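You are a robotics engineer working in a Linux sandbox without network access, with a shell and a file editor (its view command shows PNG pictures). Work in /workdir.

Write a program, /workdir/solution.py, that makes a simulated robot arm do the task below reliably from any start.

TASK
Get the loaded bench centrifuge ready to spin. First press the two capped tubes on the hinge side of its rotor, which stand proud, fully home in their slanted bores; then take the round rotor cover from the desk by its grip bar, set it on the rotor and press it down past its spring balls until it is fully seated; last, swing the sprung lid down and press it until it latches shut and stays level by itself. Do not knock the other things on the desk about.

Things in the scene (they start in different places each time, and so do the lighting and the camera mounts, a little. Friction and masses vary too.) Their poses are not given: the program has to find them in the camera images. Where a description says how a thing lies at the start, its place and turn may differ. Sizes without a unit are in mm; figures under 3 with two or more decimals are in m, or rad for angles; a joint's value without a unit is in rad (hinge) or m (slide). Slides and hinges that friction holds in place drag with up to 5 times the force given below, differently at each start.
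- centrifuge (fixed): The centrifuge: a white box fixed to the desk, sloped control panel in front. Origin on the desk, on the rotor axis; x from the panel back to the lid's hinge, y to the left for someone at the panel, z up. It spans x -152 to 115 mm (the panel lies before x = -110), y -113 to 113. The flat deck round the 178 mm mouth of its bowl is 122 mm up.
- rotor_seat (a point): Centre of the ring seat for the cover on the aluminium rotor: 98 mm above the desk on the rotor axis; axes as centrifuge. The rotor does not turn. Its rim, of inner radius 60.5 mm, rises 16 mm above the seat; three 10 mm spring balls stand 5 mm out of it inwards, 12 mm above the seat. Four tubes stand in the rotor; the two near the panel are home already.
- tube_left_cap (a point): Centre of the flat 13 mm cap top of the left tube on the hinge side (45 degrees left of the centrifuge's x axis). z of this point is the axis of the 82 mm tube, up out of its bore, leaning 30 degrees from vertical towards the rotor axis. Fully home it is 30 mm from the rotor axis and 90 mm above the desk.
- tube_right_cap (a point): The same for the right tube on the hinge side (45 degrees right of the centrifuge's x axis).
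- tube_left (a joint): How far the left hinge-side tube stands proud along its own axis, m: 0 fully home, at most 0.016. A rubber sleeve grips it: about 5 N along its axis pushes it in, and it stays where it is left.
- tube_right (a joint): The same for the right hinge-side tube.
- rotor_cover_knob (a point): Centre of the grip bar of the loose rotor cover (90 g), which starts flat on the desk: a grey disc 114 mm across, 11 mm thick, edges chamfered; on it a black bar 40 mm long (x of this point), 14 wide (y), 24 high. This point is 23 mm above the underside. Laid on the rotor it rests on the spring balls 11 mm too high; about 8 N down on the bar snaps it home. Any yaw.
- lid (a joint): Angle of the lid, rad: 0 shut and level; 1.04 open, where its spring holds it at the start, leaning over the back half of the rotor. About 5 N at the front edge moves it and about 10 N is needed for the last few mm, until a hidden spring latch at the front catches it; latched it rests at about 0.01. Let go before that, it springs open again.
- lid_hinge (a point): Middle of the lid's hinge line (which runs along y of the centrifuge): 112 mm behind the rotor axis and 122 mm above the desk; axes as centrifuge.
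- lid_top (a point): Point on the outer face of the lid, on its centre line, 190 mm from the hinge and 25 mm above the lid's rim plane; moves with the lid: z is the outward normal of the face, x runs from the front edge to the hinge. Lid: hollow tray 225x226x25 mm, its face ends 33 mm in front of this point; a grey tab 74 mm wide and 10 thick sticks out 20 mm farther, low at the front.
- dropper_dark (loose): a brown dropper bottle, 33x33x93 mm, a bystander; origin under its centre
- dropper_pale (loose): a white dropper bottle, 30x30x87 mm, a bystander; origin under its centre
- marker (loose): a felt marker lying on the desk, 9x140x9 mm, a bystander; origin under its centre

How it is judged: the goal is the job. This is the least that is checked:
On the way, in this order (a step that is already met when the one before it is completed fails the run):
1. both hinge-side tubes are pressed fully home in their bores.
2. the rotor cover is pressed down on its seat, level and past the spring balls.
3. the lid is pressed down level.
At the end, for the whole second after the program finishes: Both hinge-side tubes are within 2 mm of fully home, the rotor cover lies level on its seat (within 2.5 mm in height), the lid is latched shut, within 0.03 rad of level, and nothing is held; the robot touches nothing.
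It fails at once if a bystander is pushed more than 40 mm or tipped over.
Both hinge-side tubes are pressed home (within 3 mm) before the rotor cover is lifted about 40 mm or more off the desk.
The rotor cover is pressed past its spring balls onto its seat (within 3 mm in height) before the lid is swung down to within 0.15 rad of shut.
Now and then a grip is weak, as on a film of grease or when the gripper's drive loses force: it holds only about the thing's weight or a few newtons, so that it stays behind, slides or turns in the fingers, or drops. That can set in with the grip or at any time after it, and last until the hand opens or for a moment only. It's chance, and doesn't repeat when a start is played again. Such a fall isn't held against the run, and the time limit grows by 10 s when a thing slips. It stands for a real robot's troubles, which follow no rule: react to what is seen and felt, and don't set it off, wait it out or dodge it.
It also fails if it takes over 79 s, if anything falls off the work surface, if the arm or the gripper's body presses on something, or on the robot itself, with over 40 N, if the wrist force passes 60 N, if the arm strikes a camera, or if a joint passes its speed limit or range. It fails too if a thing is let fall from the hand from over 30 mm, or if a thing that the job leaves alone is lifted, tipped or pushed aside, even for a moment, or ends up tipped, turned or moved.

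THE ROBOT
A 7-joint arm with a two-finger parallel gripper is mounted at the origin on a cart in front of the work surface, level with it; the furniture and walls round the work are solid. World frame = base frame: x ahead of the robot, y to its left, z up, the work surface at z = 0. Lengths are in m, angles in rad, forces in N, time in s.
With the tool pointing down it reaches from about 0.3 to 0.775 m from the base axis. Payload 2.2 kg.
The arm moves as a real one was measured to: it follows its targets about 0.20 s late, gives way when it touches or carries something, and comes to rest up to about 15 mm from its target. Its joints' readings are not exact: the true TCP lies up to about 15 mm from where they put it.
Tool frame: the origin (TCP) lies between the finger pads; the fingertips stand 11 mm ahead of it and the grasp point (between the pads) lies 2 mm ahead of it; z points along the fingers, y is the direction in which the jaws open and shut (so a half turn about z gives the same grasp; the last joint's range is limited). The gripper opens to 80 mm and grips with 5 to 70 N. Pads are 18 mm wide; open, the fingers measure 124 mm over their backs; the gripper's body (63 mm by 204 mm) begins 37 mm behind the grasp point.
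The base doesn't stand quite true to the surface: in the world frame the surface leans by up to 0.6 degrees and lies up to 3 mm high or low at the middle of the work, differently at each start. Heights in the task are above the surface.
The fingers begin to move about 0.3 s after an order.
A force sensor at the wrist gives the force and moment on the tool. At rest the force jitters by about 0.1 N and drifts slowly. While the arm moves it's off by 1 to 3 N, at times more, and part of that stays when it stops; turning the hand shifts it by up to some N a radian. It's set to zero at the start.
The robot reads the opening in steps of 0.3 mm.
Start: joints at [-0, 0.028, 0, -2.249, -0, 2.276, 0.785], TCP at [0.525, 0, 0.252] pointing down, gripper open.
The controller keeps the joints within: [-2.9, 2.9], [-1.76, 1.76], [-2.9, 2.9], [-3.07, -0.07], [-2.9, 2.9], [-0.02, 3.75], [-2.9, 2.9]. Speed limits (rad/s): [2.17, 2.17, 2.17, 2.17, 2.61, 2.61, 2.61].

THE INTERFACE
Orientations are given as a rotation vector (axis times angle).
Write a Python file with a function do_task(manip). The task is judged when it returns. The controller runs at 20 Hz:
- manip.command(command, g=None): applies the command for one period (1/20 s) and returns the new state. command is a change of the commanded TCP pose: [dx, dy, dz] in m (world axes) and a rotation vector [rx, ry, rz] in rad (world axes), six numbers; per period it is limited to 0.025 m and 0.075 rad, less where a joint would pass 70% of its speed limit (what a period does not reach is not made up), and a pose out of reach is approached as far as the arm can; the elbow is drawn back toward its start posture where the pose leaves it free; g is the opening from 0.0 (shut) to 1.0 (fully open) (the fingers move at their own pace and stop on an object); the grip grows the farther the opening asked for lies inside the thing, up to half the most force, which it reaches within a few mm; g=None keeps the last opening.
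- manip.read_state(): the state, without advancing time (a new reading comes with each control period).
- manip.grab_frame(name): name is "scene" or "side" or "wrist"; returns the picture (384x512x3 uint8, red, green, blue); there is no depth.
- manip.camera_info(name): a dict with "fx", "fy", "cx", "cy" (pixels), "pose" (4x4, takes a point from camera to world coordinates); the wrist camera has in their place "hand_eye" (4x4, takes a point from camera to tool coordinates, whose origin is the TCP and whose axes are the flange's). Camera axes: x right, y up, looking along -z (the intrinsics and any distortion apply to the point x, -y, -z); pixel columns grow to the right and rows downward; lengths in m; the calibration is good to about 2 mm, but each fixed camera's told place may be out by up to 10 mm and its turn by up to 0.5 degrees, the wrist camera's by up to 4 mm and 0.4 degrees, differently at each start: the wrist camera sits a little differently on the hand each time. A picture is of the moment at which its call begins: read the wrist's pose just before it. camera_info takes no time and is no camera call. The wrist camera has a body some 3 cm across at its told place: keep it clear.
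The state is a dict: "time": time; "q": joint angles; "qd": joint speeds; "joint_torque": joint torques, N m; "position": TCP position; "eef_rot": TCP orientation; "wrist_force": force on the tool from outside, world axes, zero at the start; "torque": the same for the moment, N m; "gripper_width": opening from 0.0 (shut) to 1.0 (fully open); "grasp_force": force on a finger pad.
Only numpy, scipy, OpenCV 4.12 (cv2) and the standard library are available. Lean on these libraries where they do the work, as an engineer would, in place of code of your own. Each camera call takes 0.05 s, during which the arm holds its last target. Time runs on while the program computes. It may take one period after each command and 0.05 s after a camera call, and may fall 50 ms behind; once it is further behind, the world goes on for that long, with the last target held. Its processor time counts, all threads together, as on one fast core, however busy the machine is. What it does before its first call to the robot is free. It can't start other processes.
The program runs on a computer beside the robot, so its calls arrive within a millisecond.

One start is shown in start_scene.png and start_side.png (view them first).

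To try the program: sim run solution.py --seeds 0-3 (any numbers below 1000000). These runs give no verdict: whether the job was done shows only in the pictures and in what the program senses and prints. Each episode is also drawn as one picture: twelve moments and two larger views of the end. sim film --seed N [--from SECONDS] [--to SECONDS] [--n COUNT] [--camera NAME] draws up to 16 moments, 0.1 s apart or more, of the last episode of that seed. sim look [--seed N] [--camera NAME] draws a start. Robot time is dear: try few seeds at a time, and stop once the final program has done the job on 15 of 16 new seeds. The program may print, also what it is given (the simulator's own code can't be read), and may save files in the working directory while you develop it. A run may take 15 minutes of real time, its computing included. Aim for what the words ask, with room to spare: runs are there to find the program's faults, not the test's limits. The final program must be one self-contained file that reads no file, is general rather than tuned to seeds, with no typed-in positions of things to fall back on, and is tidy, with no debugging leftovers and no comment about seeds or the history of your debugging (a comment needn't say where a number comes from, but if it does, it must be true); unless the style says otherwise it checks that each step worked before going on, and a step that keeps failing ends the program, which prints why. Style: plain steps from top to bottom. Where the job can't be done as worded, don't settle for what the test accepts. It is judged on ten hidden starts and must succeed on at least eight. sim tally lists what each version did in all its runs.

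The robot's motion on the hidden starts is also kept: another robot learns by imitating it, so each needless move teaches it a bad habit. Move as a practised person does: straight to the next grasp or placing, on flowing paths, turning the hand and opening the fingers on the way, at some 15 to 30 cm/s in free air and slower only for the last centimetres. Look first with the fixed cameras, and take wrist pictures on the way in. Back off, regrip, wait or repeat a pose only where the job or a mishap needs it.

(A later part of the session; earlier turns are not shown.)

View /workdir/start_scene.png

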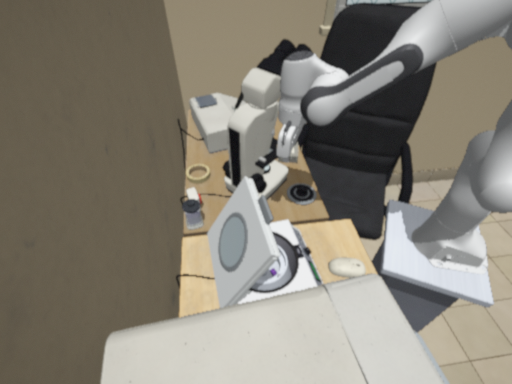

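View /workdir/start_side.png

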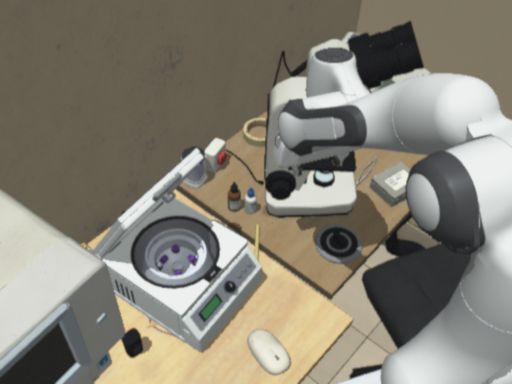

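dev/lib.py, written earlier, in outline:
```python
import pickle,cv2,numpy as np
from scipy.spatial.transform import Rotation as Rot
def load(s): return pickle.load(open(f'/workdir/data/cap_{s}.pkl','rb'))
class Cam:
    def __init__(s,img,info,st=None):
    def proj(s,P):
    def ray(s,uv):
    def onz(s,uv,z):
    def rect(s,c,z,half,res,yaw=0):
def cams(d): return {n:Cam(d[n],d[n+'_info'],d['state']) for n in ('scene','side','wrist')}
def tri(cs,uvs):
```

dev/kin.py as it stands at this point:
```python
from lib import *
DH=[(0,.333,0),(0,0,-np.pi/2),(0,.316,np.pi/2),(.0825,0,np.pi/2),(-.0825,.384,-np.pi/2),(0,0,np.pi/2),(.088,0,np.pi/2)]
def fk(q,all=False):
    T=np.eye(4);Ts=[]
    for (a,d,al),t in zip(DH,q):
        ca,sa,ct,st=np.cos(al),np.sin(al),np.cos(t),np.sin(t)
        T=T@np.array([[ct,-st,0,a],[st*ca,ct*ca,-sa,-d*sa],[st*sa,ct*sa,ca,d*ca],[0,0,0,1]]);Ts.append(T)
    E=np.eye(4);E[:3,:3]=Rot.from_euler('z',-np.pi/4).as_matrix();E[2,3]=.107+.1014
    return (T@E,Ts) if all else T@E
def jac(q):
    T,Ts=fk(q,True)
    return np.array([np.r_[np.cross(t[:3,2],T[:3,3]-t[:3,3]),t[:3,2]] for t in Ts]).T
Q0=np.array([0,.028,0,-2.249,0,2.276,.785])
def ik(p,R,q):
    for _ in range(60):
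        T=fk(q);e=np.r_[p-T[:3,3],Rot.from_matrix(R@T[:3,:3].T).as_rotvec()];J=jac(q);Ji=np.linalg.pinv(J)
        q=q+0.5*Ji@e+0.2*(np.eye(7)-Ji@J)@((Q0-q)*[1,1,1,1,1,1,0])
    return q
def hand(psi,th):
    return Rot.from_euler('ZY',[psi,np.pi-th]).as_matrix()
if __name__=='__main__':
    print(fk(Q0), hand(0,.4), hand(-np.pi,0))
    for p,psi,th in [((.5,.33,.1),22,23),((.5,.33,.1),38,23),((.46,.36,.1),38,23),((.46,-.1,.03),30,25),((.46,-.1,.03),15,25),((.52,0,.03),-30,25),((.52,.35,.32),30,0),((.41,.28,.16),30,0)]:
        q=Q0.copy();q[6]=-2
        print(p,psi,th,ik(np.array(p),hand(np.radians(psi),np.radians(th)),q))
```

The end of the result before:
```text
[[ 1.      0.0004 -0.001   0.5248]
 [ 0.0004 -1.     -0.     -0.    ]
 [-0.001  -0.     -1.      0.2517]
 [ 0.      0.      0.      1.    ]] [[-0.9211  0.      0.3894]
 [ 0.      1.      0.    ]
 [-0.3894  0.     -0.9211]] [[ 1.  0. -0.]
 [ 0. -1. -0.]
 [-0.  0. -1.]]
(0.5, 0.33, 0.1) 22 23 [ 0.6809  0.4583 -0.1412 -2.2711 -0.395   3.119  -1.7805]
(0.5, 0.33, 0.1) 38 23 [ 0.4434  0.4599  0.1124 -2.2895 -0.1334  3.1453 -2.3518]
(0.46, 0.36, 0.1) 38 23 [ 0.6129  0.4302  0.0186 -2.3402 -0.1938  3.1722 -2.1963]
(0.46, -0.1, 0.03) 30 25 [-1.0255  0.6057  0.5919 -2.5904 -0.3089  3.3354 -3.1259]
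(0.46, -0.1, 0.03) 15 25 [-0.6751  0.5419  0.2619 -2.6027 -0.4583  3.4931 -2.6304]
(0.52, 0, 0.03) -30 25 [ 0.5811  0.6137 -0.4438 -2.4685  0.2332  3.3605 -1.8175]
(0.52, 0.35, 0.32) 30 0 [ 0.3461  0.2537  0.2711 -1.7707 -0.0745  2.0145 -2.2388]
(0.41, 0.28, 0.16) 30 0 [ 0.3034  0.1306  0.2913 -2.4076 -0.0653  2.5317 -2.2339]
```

```bash
cd /workdir/dev; cat > e1.py <<'E'
import numpy as np, pickle, cv2
from scipy.spatial.transform import Rotation as Rot
from scipy.interpolate import CubicSpline
def hand(psi,th): return Rot.from_euler('ZY',[psi,np.pi-th])
def do_task(m):
    c=np.array([0.495,0.311,0]);yaw=np.radians(22.5)
    F=lambda x,y,z: c+Rot.from_euler('z',yaw).apply([x,y,z])
    s=m.read_state(); log=[];pics=[]
    cur=np.r_[s['position'],-np.pi,0]; 
    def step(x,g=None):
        nonlocal cur,s
        s=m.command(np.r_[x[:3]-cur[:3],(hand(*x[3:])*hand(*cur[3:]).inv()).as_rotvec()],g);cur=x.copy();log.append((x.copy(),s))
    def snap(*ns):
        d={'state':m.read_state()}
        for n in ('wrist',)+ns: d[n]=m.grab_frame(n);d[n+'_info']=m.camera_info(n)
        pics.append(d)
    def go(pts,T,g=None):
        P=np.array([cur]+pts);d=np.r_[0,np.cumsum(np.linalg.norm(np.diff(P,axis=0)*[1,1,1,.1,.1],axis=1))]
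        S=CubicSpline(d/d[-1],P,bc_type='natural');n=int(T*20)
        for i in range(1,n+1):
            u=i/n;step(S(u*u*(3-2*u)),g)
    def hold(T):
        for i in range(int(T*20)): step(cur)
    th=np.radians(23)
    ax=np.array([-np.sin(th),0,np.cos(th)])
    at=lambda s,y=0: np.r_[F(*(np.array([.016,y,.104])+ax*s)),yaw,th]
    snap()
    go([np.array([.44,.10,.26,-1.9,0]),at(.15)],4.0,0.0)
    hold(1);snap('side','scene')
    go([at(.10)],.7);hold(.7);snap()
    go([at(.05)],.7);hold(.7);snap('side','scene')
    for d in ([.003,0,0],[-.003,0,0],[0,.003,0],[0,-.003,0],[0,0,.003],[0,0,-.003],[0,.015,0],[0,-.015,0]):
        step(cur+np.r_[d,0,0]);hold(.7);snap()
    pickle.dump((log,pics),open('/workdir/data/e1.pkl','wb'))
E
cd ..; sim run dev/e1.py --seeds 0; cd dev; cat > a1.py <<'E'
from lib import *
from kin import *
log,pics=pickle.load(open('/workdir/data/e1.pkl','rb'))
for i,(x,s) in enumerate(log):
    if i%3==0 or 145<i<180: print('%.2f'%s['time'],x[:3]*1000,((s['position']-x[:3])*1000).round(1),np.degrees(Rot.from_matrix(Rot.from_rotvec(s['eef_rot']).as_matrix()@hand(*x[3:]).T).as_rotvec()).round(1),s['wrist_force'].round(1),s['q'].round(2),round(s['gripper_width'],3))
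save('z1',cv2.resize(np.vstack([np.hstack([p['wrist'] for p in pics[1:3]]),np.hstack([pics[3]['wrist'],pics[3]['side']])]),None,fx=1.8,fy=1.8,interpolation=cv2.INTER_CUBIC))
E
python3 a1.py
```

View /workdir/pics/z1.png

```text
seed 0: ran (15.9 s)
  peaks (forces smoothed over 0.04 s; joint_speed as a share of its limit): {'wrist_N': 0.87, 'joint_speed': 0.37}
seed 0 drawn, picture: /workdir/pics/film_13_0.png
1 run
0.10 [525.0715   0.1315 252.1708] [ 0.1 -0.1 -0. ] [-0.  -0.  -0.1] [ 0.  -0.1  0.1] [-0.    0.03  0.   -2.25 -0.    2.28  0.79] 1.0
0.25 [523.2004   1.898  252.3763] [ 2.  -1.9 -0.2] [-0.   0.  -1.4] [-0.1 -0.1  0. ] [-0.    0.03  0.   -2.25 -0.    2.28  0.79] 1.0
0.40 [519.2383   5.6419 252.8112] [ 6.  -5.3 -0.7] [-0.   0.1 -3.6] [-0.1 -0.1  0.3] [-0.    0.03  0.   -2.25 -0.    2.28  0.78] 0.973
0.55 [513.3767  11.2014 253.4529] [10.8 -8.3 -2.4] [-0.   0.4 -5.5] [-0.2 -0.1 -0.4] [ 0.    0.03  0.01 -2.25 -0.    2.28  0.75] 0.806
0.70 [505.8392  18.4199 254.2727] [ 15.4 -10.5  -5.4] [-0.1  0.9 -7.2] [-0.6 -0.1 -0.2] [ 0.    0.03  0.01 -2.26  0.    2.28  0.69] 0.62
0.85 [496.9008  27.1494 255.2318] [ 18.6 -12.1  -6.9] [-0.2  1.3 -8.6] [-0.3 -0.6 -0. ] [ 0.01  0.01  0.02 -2.28  0.    2.28  0.62] 0.434
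1.00 [486.9033  37.253  256.2782] [ 20.7 -13.6  -6.8] [-0.4  1.4 -9.9] [-0.6  0.1 -0.5] [ 0.02 -0.01  0.02 -2.3  -0.    2.28  0.54] 0.248
1.15 [476.2646  48.6065 257.3451] [ 21.9 -15.2  -6.3] [ -0.6   1.4 -11. ] [-0.8 -0.1 -0.1] [ 0.04 -0.04  0.03 -2.33 -0.    2.28  0.44] 0.062
1.30 [465.4778  61.0982 258.3511] [ 22.2 -16.8  -6. ] [ -0.8   1.2 -12. ] [-2.4 -0.4 -0.1] [ 0.06 -0.07  0.03 -2.36  0.    2.29  0.32] 0.004
1.45 [455.1012  74.6272 259.2018] [ 21.6 -18.2  -5.5] [ -0.9   1.  -12.9] [-2.2 -1.1 -0.1] [ 0.08 -0.1   0.04 -2.39  0.    2.29  0.2 ] 0.004
1.60 [445.7386  89.1004 259.794 ] [ 20.4 -19.3  -5. ] [ -0.8   0.7 -13.7] [-2.5 -0.1  0.1] [ 0.11 -0.12  0.04 -2.42 -0.    2.29  0.06] 0.004
1.75 [438.0084 104.4269 260.0217] [ 18.4 -19.9  -4.4] [ -0.3   0.3 -14.4] [-2.9 -0.6 -0.3] [ 0.14 -0.14  0.04 -2.44  0.    2.29 -0.07] 0.004
1.90 [432.3231 120.4815 259.819 ] [ 15.6 -19.6  -3.8] [  0.6   0.1 -15.2] [-2.9 -1.7  0. ] [ 0.17 -0.16  0.05 -2.46 -0.    2.29 -0.22] 0.004
2.05 [428.6856 137.0711 259.2005] [ 12.2 -18.4  -3.1] [  1.8   0.3 -15.9] [-2.7 -2.   0.1] [ 0.21 -0.17  0.06 -2.46 -0.    2.29 -0.36] 0.004
2.20 [426.9589 153.9789 258.2079] [  8.5 -17.6  -2.2] [  2.7   0.7 -16.3] [-4.5 -2.8  0. ] [ 0.24 -0.17  0.07 -2.46 -0.01  2.29 -0.5 ] 0.004
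2.35 [426.9202 170.974  256.9   ] [  3.2 -18.5  -0.8] [  2.9   1.4 -16.4] [-3.5 -3.2 -0.3] [ 0.28 -0.17  0.08 -2.46 -0.05  2.29 -0.63] 0.004
2.50 [428.2855 187.8153 255.3471] [ -1.8 -19.7   1.6] [  2.8   2.  -16.3] [-4.1 -3.9 -0.2] [ 0.31 -0.17  0.09 -2.46 -0.09  2.29 -0.76] 0.004
2.65 [430.7352 204.2557 253.627 ] [ -4.7 -20.2   4.3] [  2.7   2.3 -16. ] [-3.2 -4.4  0.1] [ 0.34 -0.16  0.1  -2.46 -0.13  2.32 -0.89] 0.004
2.80 [433.9382 220.0465 251.8194] [ -6.  -19.9   5.1] [  2.4   2.6 -15.5] [-2.5 -4.8 -0.8] [ 0.36 -0.15  0.11 -2.46 -0.18  2.36 -1.02] 0.004
2.95 [437.5735 234.9401 250.0021] [ -6.1 -19.2   5. ] [  2.    2.9 -14.8] [-2.4 -5.1  0.2] [ 0.39 -0.14  0.11 -2.46 -0.22  2.42 -1.14] 0.004
3.10 [441.3467 248.6938 248.2479] [ -5.4 -17.8   4.9] [  1.5   3.  -13.8] [-1.7 -4.8  0.2] [ 0.41 -0.12  0.11 -2.46 -0.26  2.48 -1.26] 0.004
3.25 [445.0023 261.0713 246.6216] [ -4.9 -16.1   4.6] [  1.1   3.  -12.7] [-1.6 -6.   0.1] [ 0.42 -0.1   0.11 -2.47 -0.28  2.55 -1.38] 0.004
3.40 [448.3297 271.8436 245.1796] [ -4.8 -13.9   4. ] [  0.7   2.8 -11.3] [-1.7 -6.2  0.1] [ 0.43 -0.08  0.11 -2.47 -0.3   2.62 -1.5 ] 0.004
3.55 [451.1634 280.7894 243.9692] [ -4.6 -11.4   3.6] [ 0.4  2.6 -9.8] [-0.7 -6.4 -0.7] [ 0.44 -0.07  0.11 -2.47 -0.3   2.68 -1.61] 0.004
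3.70 [453.3775 287.6939 243.03  ] [-3.5 -9.7  3. ] [-0.1  2.  -7.9] [-0.6 -6.2 -0.1] [ 0.45 -0.05  0.11 -2.47 -0.3   2.74 -1.72] 0.004
3.85 [454.8769 292.3475 242.3957] [-2.  -8.   2.3] [-0.6  1.2 -5.7] [ 0.  -6.1 -0.1] [ 0.46 -0.03  0.1  -2.47 -0.3   2.78 -1.8 ] 0.004
4.00 [455.5853 294.5435 242.0962] [-0.9 -5.7  1.1] [-0.8  0.7 -3.5] [-0.4 -5.6 -0.3] [ 0.47 -0.02  0.09 -2.47 -0.28  2.81 -1.88] 0.004
4.15 [455.6338 294.694  242.0757] [-0.2 -3.3  0.2] [-0.8  0.4 -1.6] [ 0.1 -5.9 -0.2] [ 0.47 -0.02  0.09 -2.47 -0.27  2.83 -1.92] 0.004
4.30 [455.6338 294.694  242.0757] [-0.  -2.7 -0.1] [-0.9  0.2 -0.9] [ 0.2 -6.  -0.1] [ 0.48 -0.02  0.08 -2.47 -0.27  2.83 -1.94] 0.004
4.45 [455.6338 294.694  242.0757] [ 0.  -2.6 -0. ] [-0.9  0.2 -0.8] [ 0.2 -5.9 -0.3] [ 0.48 -0.02  0.08 -2.47 -0.27  2.83 -1.94] 0.004
4.60 [455.6338 294.694  242.0757] [ 0.  -2.6 -0. ] [-0.9  0.2 -0.7] [ 0.3 -5.9 -0.3] [ 0.48 -0.02  0.08 -2.47 -0.27  2.83 -1.94] 0.004
4.75 [455.6338 294.694  242.0757] [ 0.  -2.6 -0. ] [-0.9  0.2 -0.7] [ 0.2 -6.1 -0.1] [ 0.49 -0.02  0.07 -2.47 -0.27  2.83 -1.94] 0.004
4.90 [455.6338 294.694  242.0757] [ 0.  -2.5  0. ] [-0.9  0.2 -0.7] [ 0.2 -5.9 -0.4] [ 0.49 -0.02  0.07 -2.47 -0.27  2.83 -1.94] 0.004
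5.05 [455.6338 294.694  242.0757] [ 0.  -2.5  0. ] [-0.9  0.2 -0.7] [ 0.  -6.  -0.2] [ 0.49 -0.02  0.07 -2.47 -0.27  2.83 -1.94] 0.004
5.35 [457.765  295.5768 236.6413] [-2.1 -3.4  5.4] [-0.9  0.2 -0.7] [ 0.3 -5.8  0.1] [ 0.49 -0.02  0.07 -2.47 -0.27  2.83 -1.94] 0.004
5.50 [462.7378 297.6366 223.9608] [-6.5 -5.1 16. ] [-0.7  0.2 -0.7] [-0.2 -6.2  0.2] [ 0.5  -0.01  0.06 -2.47 -0.27  2.84 -1.94] 0.004
5.65 [468.421  299.9906 209.4689] [-10.6  -7.   21.4] [-0.4  0.4 -0.7] [-0.3 -5.8  0.6] [ 0.5   0.01  0.06 -2.47 -0.27  2.87 -1.94] 0.004
5.80 [472.6834 301.7562 198.6   ] [-12.6  -8.6  17.5] [-0.1  0.7 -0.6] [ 0.3 -6.  -0.2] [ 0.5   0.05  0.05 -2.47 -0.27  2.9  -1.94] 0.004
5.95 [473.6832 302.1703 196.0505] [-9.7 -8.3  6.5] [-0.2  0.9 -0.2] [ 0.8 -6.  -0.4] [ 0.51  0.09  0.03 -2.46 -0.28  2.93 -1.94] 0.004
6.10 [473.6832 302.1703 196.0505] [-6.4 -7.  -1. ] [-0.3  1.  -0. ] [ 0.4 -5.6 -0.5] [ 0.52  0.12  0.02 -2.45 -0.28  2.94 -1.94] 0.004
6.25 [473.6832 302.1703 196.0505] [-4.9 -5.7 -2.1] [-0.3  1.   0. ] [ 0.1 -5.9 -0.3] [ 0.52  0.13  0.02 -2.45 -0.28  2.94 -1.94] 0.004
6.40 [473.6832 302.1703 196.0505] [-4.5 -4.9 -1.3] [-0.3  0.9  0.1] [ 0.2 -5.9 -0.3] [ 0.53  0.13  0.01 -2.44 -0.28  2.94 -1.94] 0.004
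6.55 [473.6832 302.1703 196.0505] [-4.4 -4.9 -1.2] [-0.3  0.9  0.1] [ 0.2 -6.  -0.2] [ 0.53  0.13  0.01 -2.44 -0.28  2.94 -1.94] 0.004
6.75 [474.683  302.5844 193.501 ] [-5.4 -5.4  1.3] [-0.3  0.9  0.1] [ 0.4 -5.7  0. ] [ 0.54  0.13  0.   -2.44 -0.28  2.94 -1.94] 0.004
6.90 [478.9454 304.35   182.632 ] [-9.4 -7.2 11.6] [-0.3  0.8  0.1] [-0.2 -6.   0.6] [ 0.54  0.13 -0.   -2.44 -0.28  2.95 -1.94] 0.004
7.05 [484.6286 306.704  168.1401] [-13.2  -9.2  20.5] [-0.2  0.8  0. ] [ 0.1 -6.3  0.6] [ 0.55  0.15 -0.01 -2.44 -0.29  2.96 -1.94] 0.004
7.20 [489.6014 308.7638 155.4597] [-14.3 -10.1  21.1] [-0.2  0.8 -0. ] [-0.1 -5.8  0.1] [ 0.57  0.19 -0.03 -2.43 -0.3   2.99 -1.93] 0.004
7.35 [491.7326 309.6466 150.0252] [-11.5  -9.2  12.2] [-0.2  0.9 -0. ] [ 0.7 -5.9  0.1] [ 0.58  0.23 -0.05 -2.41 -0.31  3.01 -1.92] 0.004
7.50 [491.7326 309.6466 150.0252] [-7.5 -7.3  1.8] [-0.3  1.   0. ] [ 0.3 -5.9 -0.5] [ 0.59  0.27 -0.06 -2.39 -0.31  3.03 -1.92] 0.004
7.60 [491.7326 309.6466 150.0252] [-5.9 -6.3 -1.1] [-0.4  1.   0.1] [ 0.3 -5.8 -0.6] [ 0.59  0.28 -0.07 -2.38 -0.31  3.03 -1.92] 0.004
7.65 [491.7326 309.6466 150.0252] [-5.4 -5.9 -1.5] [-0.4  1.   0.1] [ 0.3 -5.9 -0.4] [ 0.6   0.28 -0.07 -2.38 -0.31  3.03 -1.92] 0.004
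7.70 [491.7326 309.6466 150.0252] [-5.1 -5.6 -1.5] [-0.4  1.   0.1] [ 0.3 -5.8 -0.3] [ 0.6   0.28 -0.07 -2.38 -0.31  3.03 -1.92] 0.004
7.75 [491.7326 309.6466 150.0252] [-4.8 -5.4 -1.2] [-0.4  0.9  0.1] [ 0.1 -5.8 -0.1] [ 0.6   0.28 -0.07 -2.38 -0.31  3.03 -1.92] 0.004
7.80 [491.7326 309.6466 150.0252] [-4.6 -5.2 -1. ] [-0.4  0.9  0.1] [ 0.4 -5.6 -0.1] [ 0.6   0.28 -0.07 -2.38 -0.31  3.03 -1.92] 0.004
7.85 [491.7326 309.6466 150.0252] [-4.5 -5.1 -0.8] [-0.4  0.8  0.1] [ 0.3 -5.9 -0.2] [ 0.6   0.28 -0.08 -2.38 -0.31  3.03 -1.92] 0.004
7.90 [491.7326 309.6466 150.0252] [-4.4 -5.  -0.7] [-0.4  0.8  0.2] [ 0.2 -5.7 -0.2] [ 0.61  0.28 -0.08 -2.38 -0.31  3.03 -1.92] 0.004
7.95 [491.7326 309.6466 150.0252] [-4.3 -5.1 -0.7] [-0.5  0.8  0.2] [ 0.4 -5.8 -0.1] [ 0.61  0.28 -0.08 -2.38 -0.31  3.03 -1.92] 0.004
8.00 [491.7326 309.6466 150.0252] [-4.3 -5.1 -0.7] [-0.5  0.8  0.2] [ 0.3 -5.8 -0.1] [ 0.61  0.28 -0.08 -2.38 -0.31  3.03 -1.92] 0.004
8.05 [491.7326 309.6466 150.0252] [-4.3 -5.1 -0.7] [-0.5  0.8  0.2] [ 0.3 -5.7 -0.3] [ 0.61  0.28 -0.08 -2.38 -0.31  3.03 -1.92] 0.004
8.25 [494.7326 309.6466 150.0252] [-7.3 -5.1 -0.6] [-0.6  0.7  0.2] [ 0.3 -6.   0.1] [ 0.62  0.28 -0.09 -2.38 -0.31  3.03 -1.92] 0.004
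8.30 [494.7326 309.6466 150.0252] [-7.3 -5.  -0.6] [-0.6  0.7  0.2] [ 0.3 -5.9 -0.3] [ 0.62  0.28 -0.09 -2.38 -0.31  3.03 -1.92] 0.004
8.35 [494.7326 309.6466 150.0252] [-7.1 -5.  -0.5] [-0.6  0.7  0.2] [-0.  -6.2  0.1] [ 0.62  0.28 -0.09 -2.38 -0.31  3.03 -1.92] 0.004
8.40 [494.7326 309.6466 150.0252] [-6.7 -4.9 -0.1] [-0.5  0.7  0.2] [ 0.2 -6.  -0. ] [ 0.62  0.28 -0.09 -2.37 -0.31  3.03 -1.92] 0.004
8.45 [494.7326 309.6466 150.0252] [-6.2 -4.8  0.2] [-0.5  0.6  0.2] [ 0.1 -5.8  0.1] [ 0.62  0.28 -0.09 -2.37 -0.31  3.03 -1.92] 0.004
8.50 [494.7326 309.6466 150.0252] [-5.7 -4.9  0.4] [-0.5  0.6  0.2] [ 0.4 -5.8 -0.1] [ 0.62  0.28 -0.09 -2.37 -0.31  3.03 -1.92] 0.004
8.55 [494.7326 309.6466 150.0252] [-5.5 -5.   0.5] [-0.5  0.6  0.1] [ 0.2 -5.9 -0.2] [ 0.62  0.28 -0.09 -2.37 -0.31  3.03 -1.92] 0.004
8.60 [494.7326 309.6466 150.0252] [-5.2 -5.1  0.6] [-0.5  0.5  0.1] [ 0.3 -6.  -0.2] [ 0.62  0.28 -0.09 -2.37 -0.31  3.03 -1.92] 0.004
8.65 [494.7326 309.6466 150.0252] [-5.1 -5.3  0.5] [-0.5  0.5  0.1] [ 0.3 -6.2 -0.3] [ 0.62  0.28 -0.09 -2.37 -0.31  3.03 -1.92] 0.004
8.70 [494.7326 309.6466 150.0252] [-5.  -5.4  0.5] [-0.5  0.5  0.1] [ 0.3 -6.  -0.2] [ 0.62  0.28 -0.09 -2.37 -0.31  3.03 -1.92] 0.004
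8.75 [494.7326 309.6466 150.0252] [-5.  -5.5  0.4] [-0.6  0.5  0.1] [ 0.2 -5.9 -0.3] [ 0.62  0.28 -0.09 -2.37 -0.31  3.03 -1.92] 0.004
8.80 [494.7326 309.6466 150.0252] [-5.  -5.5  0.4] [-0.6  0.5  0.1] [ 0.3 -6.  -0.2] [ 0.62  0.28 -0.09 -2.37 -0.31  3.03 -1.92] 0.004
8.85 [494.7326 309.6466 150.0252] [-5.  -5.5  0.4] [-0.6  0.5  0.1] [ 0.2 -5.9 -0.3] [ 0.62  0.28 -0.1  -2.37 -0.31  3.03 -1.92] 0.004
8.90 [494.7326 309.6466 150.0252] [-5.  -5.4  0.3] [-0.6  0.5  0.1] [ 0.1 -5.9 -0.3] [ 0.62  0.28 -0.1  -2.37 -0.31  3.03 -1.92] 0.004
8.95 [494.7326 309.6466 150.0252] [-5.1 -5.4  0.4] [-0.6  0.5  0.1] [-0.1 -5.9 -0.2] [ 0.62  0.28 -0.1  -2.37 -0.3   3.03 -1.92] 0.004
9.05 [491.7326 309.6466 150.0252] [-2.1 -5.2  0.4] [-0.6  0.5 -0. ] [ 0.1 -6.1 -0.3] [ 0.63  0.28 -0.1  -2.37 -0.3   3.03 -1.92] 0.004
9.10 [491.7326 309.6466 150.0252] [-2.2 -5.1  0.3] [-0.6  0.5 -0. ] [ 0.1 -5.9 -0.2] [ 0.63  0.28 -0.1  -2.37 -0.3   3.03 -1.92] 0.004
9.15 [491.7326 309.6466 150.0252] [-2.2 -5.   0.4] [-0.6  0.5 -0. ] [ 0.2 -6.1 -0.1] [ 0.63  0.28 -0.1  -2.37 -0.3   3.03 -1.92] 0.004
9.20 [491.7326 309.6466 150.0252] [-2.4 -4.7  0.4] [-0.6  0.5  0. ] [ 0.2 -6.1 -0.3] [ 0.63  0.28 -0.11 -2.37 -0.3   3.03 -1.92] 0.004
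9.25 [491.7326 309.6466 150.0252] [-2.5 -4.4  0.5] [-0.6  0.5  0. ] [ 0.1 -6.  -0. ] [ 0.64  0.28 -0.11 -2.37 -0.3   3.03 -1.92] 0.004
9.30 [491.7326 309.6466 150.0252] [-2.7 -4.1  0.5] [-0.6  0.5  0. ] [ 0.2 -6.  -0.1] [ 0.64  0.28 -0.11 -2.37 -0.3   3.03 -1.92] 0.004
9.35 [491.7326 309.6466 150.0252] [-2.9 -3.8  0.6] [-0.6  0.5  0. ] [ 0.3 -6.  -0.1] [ 0.64  0.28 -0.11 -2.37 -0.3   3.03 -1.92] 0.004
9.40 [491.7326 309.6466 150.0252] [-3.  -3.6  0.6] [-0.6  0.5 -0. ] [ 0.2 -6.  -0.1] [ 0.64  0.28 -0.11 -2.37 -0.3   3.03 -1.92] 0.004
9.45 [491.7326 309.6466 150.0252] [-3.  -3.5  0.6] [-0.6  0.5 -0.1] [ 0.2 -5.9 -0.2] [ 0.65  0.28 -0.11 -2.37 -0.3   3.03 -1.92] 0.004
9.50 [491.7326 309.6466 150.0252] [-3.  -3.5  0.6] [-0.6  0.5 -0.1] [ 0.1 -6.  -0.3] [ 0.65  0.28 -0.11 -2.37 -0.29  3.03 -1.92] 0.004
9.65 [491.7326 309.6466 150.0252] [-2.9 -3.5  0.6] [-0.5  0.5 -0.3] [ 0.2 -6.2  0. ] [ 0.65  0.28 -0.12 -2.37 -0.29  3.03 -1.92] 0.004
9.85 [491.7326 312.6466 150.0252] [-2.9 -6.4  0.6] [-0.5  0.5 -0.4] [ 0.3 -6.  -0. ] [ 0.66  0.28 -0.12 -2.37 -0.29  3.03 -1.92] 0.004
10.00 [491.7326 312.6466 150.0252] [-3.4 -5.5  0.6] [-0.5  0.5 -0.4] [ 0.2 -6.1 -0.2] [ 0.66  0.28 -0.12 -2.37 -0.28  3.03 -1.92] 0.004
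10.15 [491.7326 312.6466 150.0252] [-4.3 -4.1  0.5] [-0.4  0.6 -0.4] [ 0.2 -5.7 -0.2] [ 0.67  0.28 -0.13 -2.37 -0.28  3.03 -1.92] 0.004
10.30 [491.7326 312.6466 150.0252] [-4.5 -3.8  0.4] [-0.4  0.6 -0.5] [ 0.2 -6.1 -0. ] [ 0.67  0.28 -0.13 -2.37 -0.28  3.03 -1.92] 0.004
10.45 [491.7326 312.6466 150.0252] [-4.3 -4.   0.5] [-0.4  0.6 -0.5] [ 0.2 -5.9 -0.3] [ 0.67  0.28 -0.13 -2.37 -0.27  3.03 -1.92] 0.004
10.65 [491.7326 309.6466 150.0252] [-4.2 -1.1  0.5] [-0.4  0.6 -0.5] [ 0.3 -5.9 -0. ] [ 0.68  0.28 -0.14 -2.37 -0.27  3.03 -1.93] 0.004
10.80 [491.7326 309.6466 150.0252] [-3.8 -1.6  0.6] [-0.4  0.6 -0.5] [-0.  -6.1 -0.1] [ 0.68  0.28 -0.14 -2.37 -0.26  3.03 -1.93] 0.004
10.95 [491.7326 309.6466 150.0252] [-3.  -2.8  0.6] [-0.5  0.6 -0.5] [ 0.2 -6.  -0.1] [ 0.68  0.28 -0.14 -2.37 -0.26  3.03 -1.94] 0.004
11.10 [491.7326 309.6466 150.0252] [-2.7 -3.2  0.6] [-0.5  0.6 -0.5] [ 0.2 -6.1 -0.2] [ 0.68  0.28 -0.14 -2.37 -0.26  3.03 -1.94] 0.004
11.25 [491.7326 309.6466 150.0252] [-2.6 -3.2  0.7] [-0.5  0.6 -0.5] [ 0.2 -6.  -0.3] [ 0.68  0.28 -0.14 -2.37 -0.25  3.03 -1.94] 0.004
11.45 [491.7326 309.6466 153.0252] [-2.7 -3.  -2.3] [-0.4  0.6 -0.5] [-0.  -5.9 -0.3] [ 0.68  0.29 -0.14 -2.37 -0.25  3.03 -1.94] 0.004
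11.60 [491.7326 309.6466 153.0252] [-2.7 -2.9 -2.3] [-0.4  0.6 -0.5] [ 0.  -5.9 -0.3] [ 0.68  0.29 -0.14 -2.37 -0.25  3.03 -1.95] 0.004
11.75 [491.7326 309.6466 153.0252] [-2.6 -3.  -2.3] [-0.4  0.6 -0.5] [ 0.2 -6.1 -0.2] [ 0.68  0.29 -0.15 -2.37 -0.24  3.03 -1.95] 0.004
11.90 [491.7326 309.6466 153.0252] [-2.5 -3.  -2.2] [-0.4  0.6 -0.5] [ 0.3 -5.9 -0.3] [ 0.69  0.29 -0.15 -2.37 -0.24  3.03 -1.95] 0.004
12.05 [491.7326 309.6466 153.0252] [-2.5 -3.  -2.2] [-0.4  0.6 -0.5] [ 0.  -5.9 -0.3] [ 0.69  0.29 -0.15 -2.37 -0.24  3.03 -1.95] 0.004
12.25 [491.7326 309.6466 150.0252] [-2.5 -2.9  0.9] [-0.4  0.6 -0.5] [ 0.3 -5.8 -0.3] [ 0.69  0.29 -0.15 -2.37 -0.24  3.03 -1.95] 0.004
12.40 [491.7326 309.6466 150.0252] [-2.5 -3.   0.9] [-0.4  0.6 -0.5] [ 0.1 -5.8 -0.2] [ 0.69  0.29 -0.15 -2.37 -0.24  3.03 -1.96] 0.004
12.55 [491.7326 309.6466 150.0252] [-2.6 -2.9  0.7] [-0.5  0.6 -0.5] [ 0.2 -5.9 -0.1] [ 0.69  0.29 -0.15 -2.37 -0.23  3.03 -1.96] 0.004
12.70 [491.7326 309.6466 150.0252] [-2.6 -2.9  0.6] [-0.5  0.6 -0.5] [ 0.3 -5.8 -0.3] [ 0.7   0.29 -0.15 -2.37 -0.23  3.03 -1.96] 0.004
12.85 [491.7326 309.6466 150.0252] [-2.5 -2.9  0.7] [-0.5  0.6 -0.5] [ 0.1 -5.9 -0.2] [ 0.7   0.29 -0.16 -2.37 -0.23  3.03 -1.96] 0.004
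13.05 [491.7326 324.6466 150.0252] [ -2.5 -17.9   0.7] [-0.5  0.6 -0.5] [ 0.2 -5.9 -0.2] [ 0.7   0.29 -0.16 -2.37 -0.23  3.03 -1.96] 0.004
13.20 [491.7326 324.6466 150.0252] [ -3.4 -13.8   1.1] [-0.5  0.5 -0.1] [ 0.3 -6.2  0.2] [ 0.71  0.29 -0.16 -2.37 -0.23  3.03 -1.96] 0.004
13.35 [491.7326 324.6466 150.0252] [-5.7 -5.6  1.1] [-0.4  0.4  0.5] [ 0.2 -5.5  0.1] [ 0.73  0.29 -0.17 -2.36 -0.22  3.03 -1.96] 0.004
13.50 [491.7326 324.6466 150.0252] [-5.9 -3.9  0.5] [-0.4  0.4  0.6] [-0.  -5.7 -0.2] [ 0.74  0.3  -0.17 -2.36 -0.22  3.03 -1.96] 0.004
13.65 [491.7326 324.6466 150.0252] [-5.  -5.   0.3] [-0.5  0.3  0.5] [ 0.2 -5.9 -0.3] [ 0.74  0.3  -0.17 -2.36 -0.22  3.03 -1.96] 0.004
13.85 [491.7326 309.6466 150.0252] [-4.6  9.5  0.4] [-0.5  0.3  0.4] [ 0.3 -5.9 -0.2] [ 0.74  0.3  -0.17 -2.36 -0.22  3.03 -1.96] 0.004
14.00 [491.7326 309.6466 150.0252] [-3.   6.9  0.3] [-0.4  0.4  0. ] [ 0.1 -5.5  0.3] [ 0.73  0.3  -0.18 -2.36 -0.22  3.03 -1.96] 0.004
14.15 [491.7326 309.6466 150.0252] [-0.2  1.9  0.1] [-0.6  0.4 -0.4] [ 0.2 -5.7 -0.2] [ 0.73  0.3  -0.18 -2.36 -0.21  3.03 -1.97] 0.004
14.30 [491.7326 309.6466 150.0252] [0.4 0.9 0.1] [-0.6  0.4 -0.5] [ 0.2 -5.7 -0.1] [ 0.73  0.3  -0.18 -2.36 -0.21  3.03 -1.97] 0.004
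14.45 [491.7326 309.6466 150.0252] [0.4 0.8 0. ] [-0.6  0.4 -0.5] [-0.1 -5.9 -0. ] [ 0.73  0.3  -0.18 -2.36 -0.21  3.03 -1.97] 0.004
```

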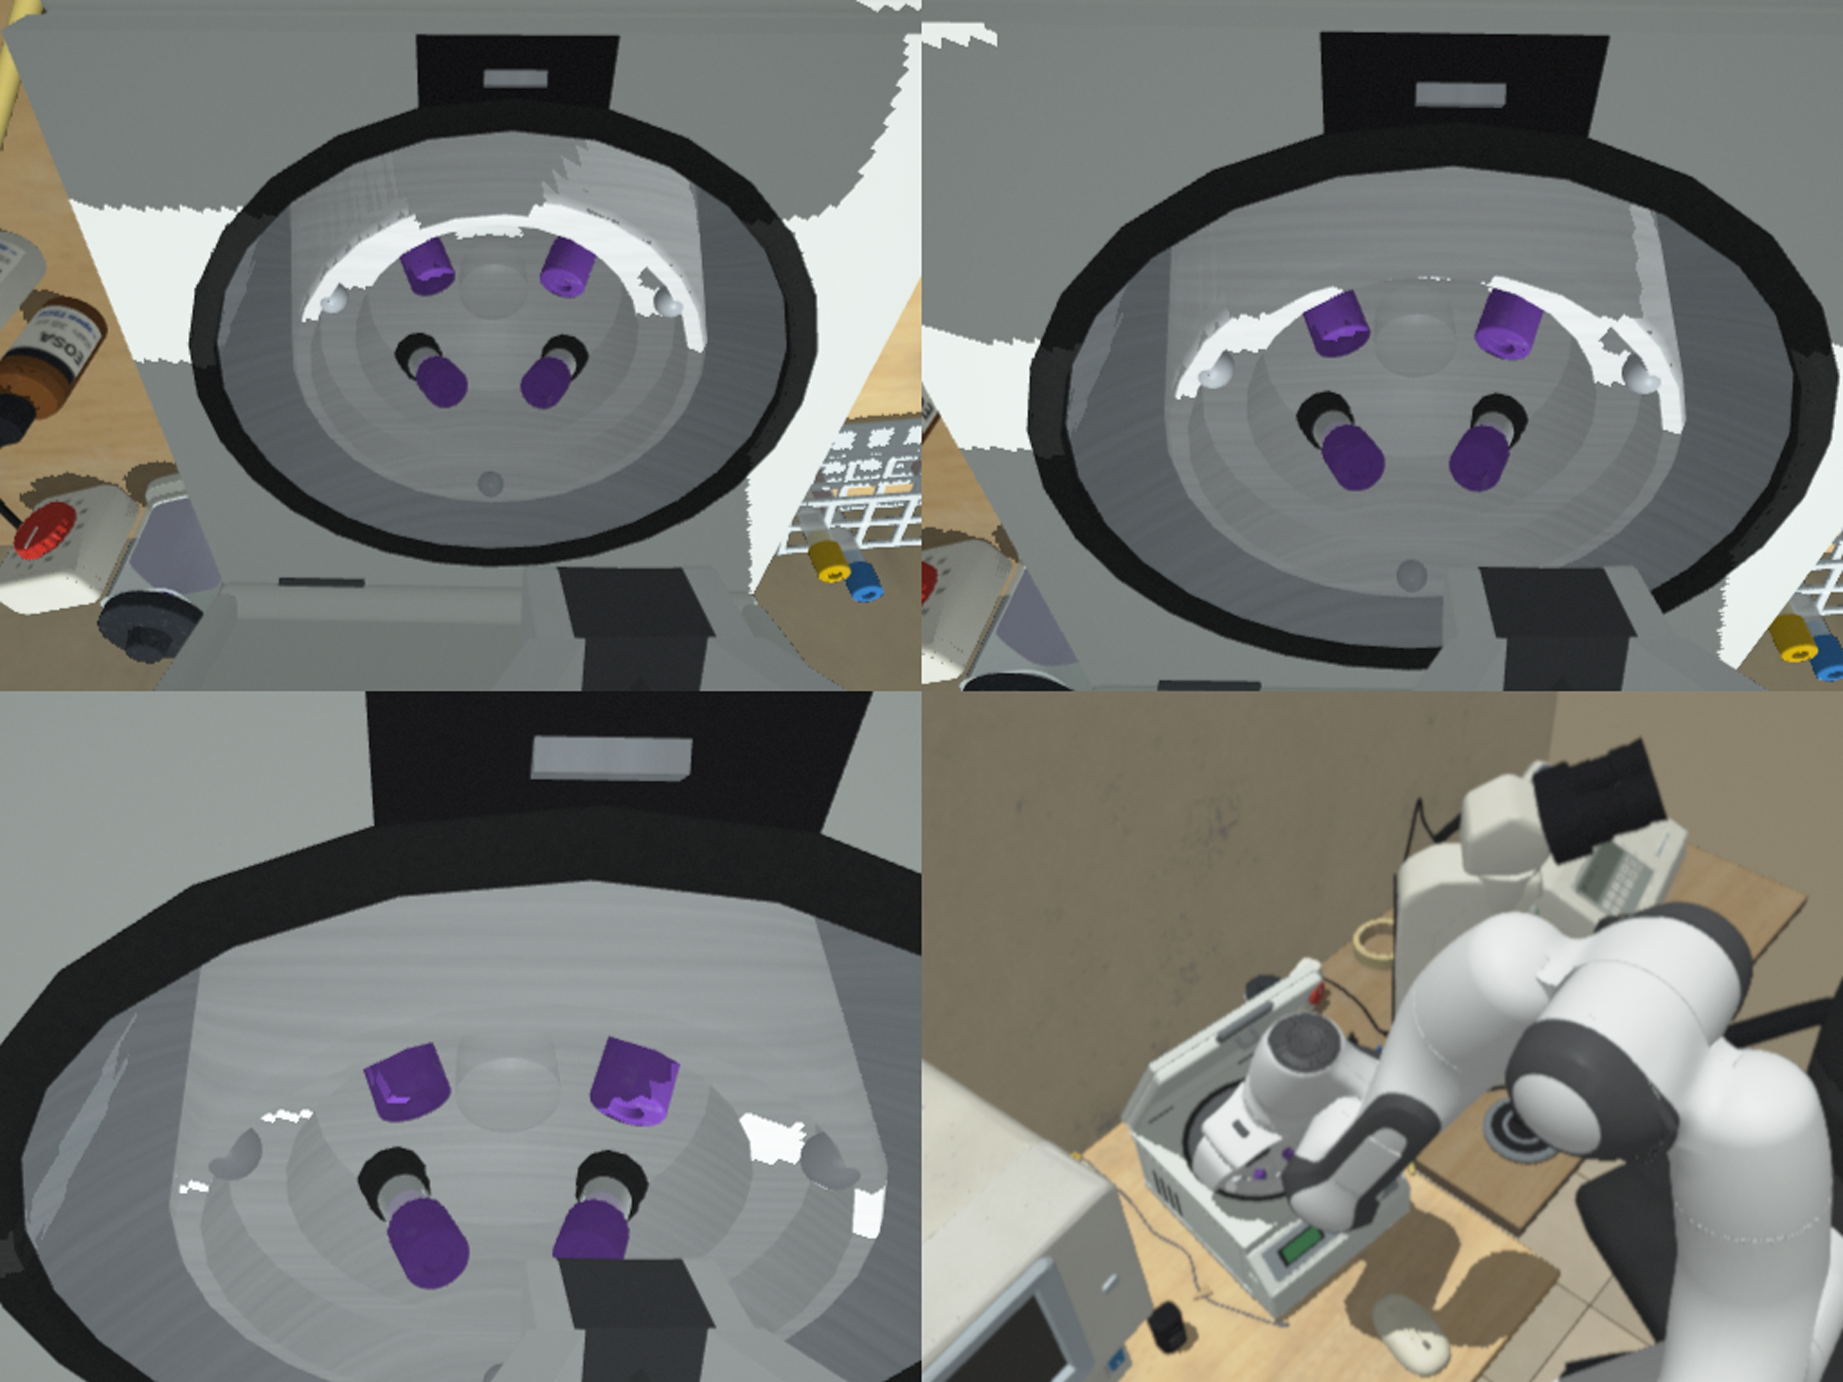

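```bash
cd /workdir/dev; cat > a2.py <<'E'
from lib import *
log,pics=pickle.load(open('/workdir/data/e1.pkl','rb'))
out=[]
for p in pics[1:3]:
    C=Cam(p['wrist'],p['wrist_info'],p['state'])
    out.append((255*(C.rect((0.505,0.305),0.122,0.13,0.00028,np.radians(22.5))/255)**.6).astype(np.uint8))
save('z1',np.hstack(out))
save('z2',np.hstack([cv2.resize(pics[3]['scene'][100:330,160:380],None,fx=4,fy=4,interpolation=cv2.INTER_CUBIC),cv2.resize(pics[1]['scene'][100:330,160:380],None,fx=4,fy=4,interpolation=cv2.INTER_CUBIC)]))
E
python3 a2.py
```

View /workdir/pics/z1.png

View /workdir/pics/z2.png

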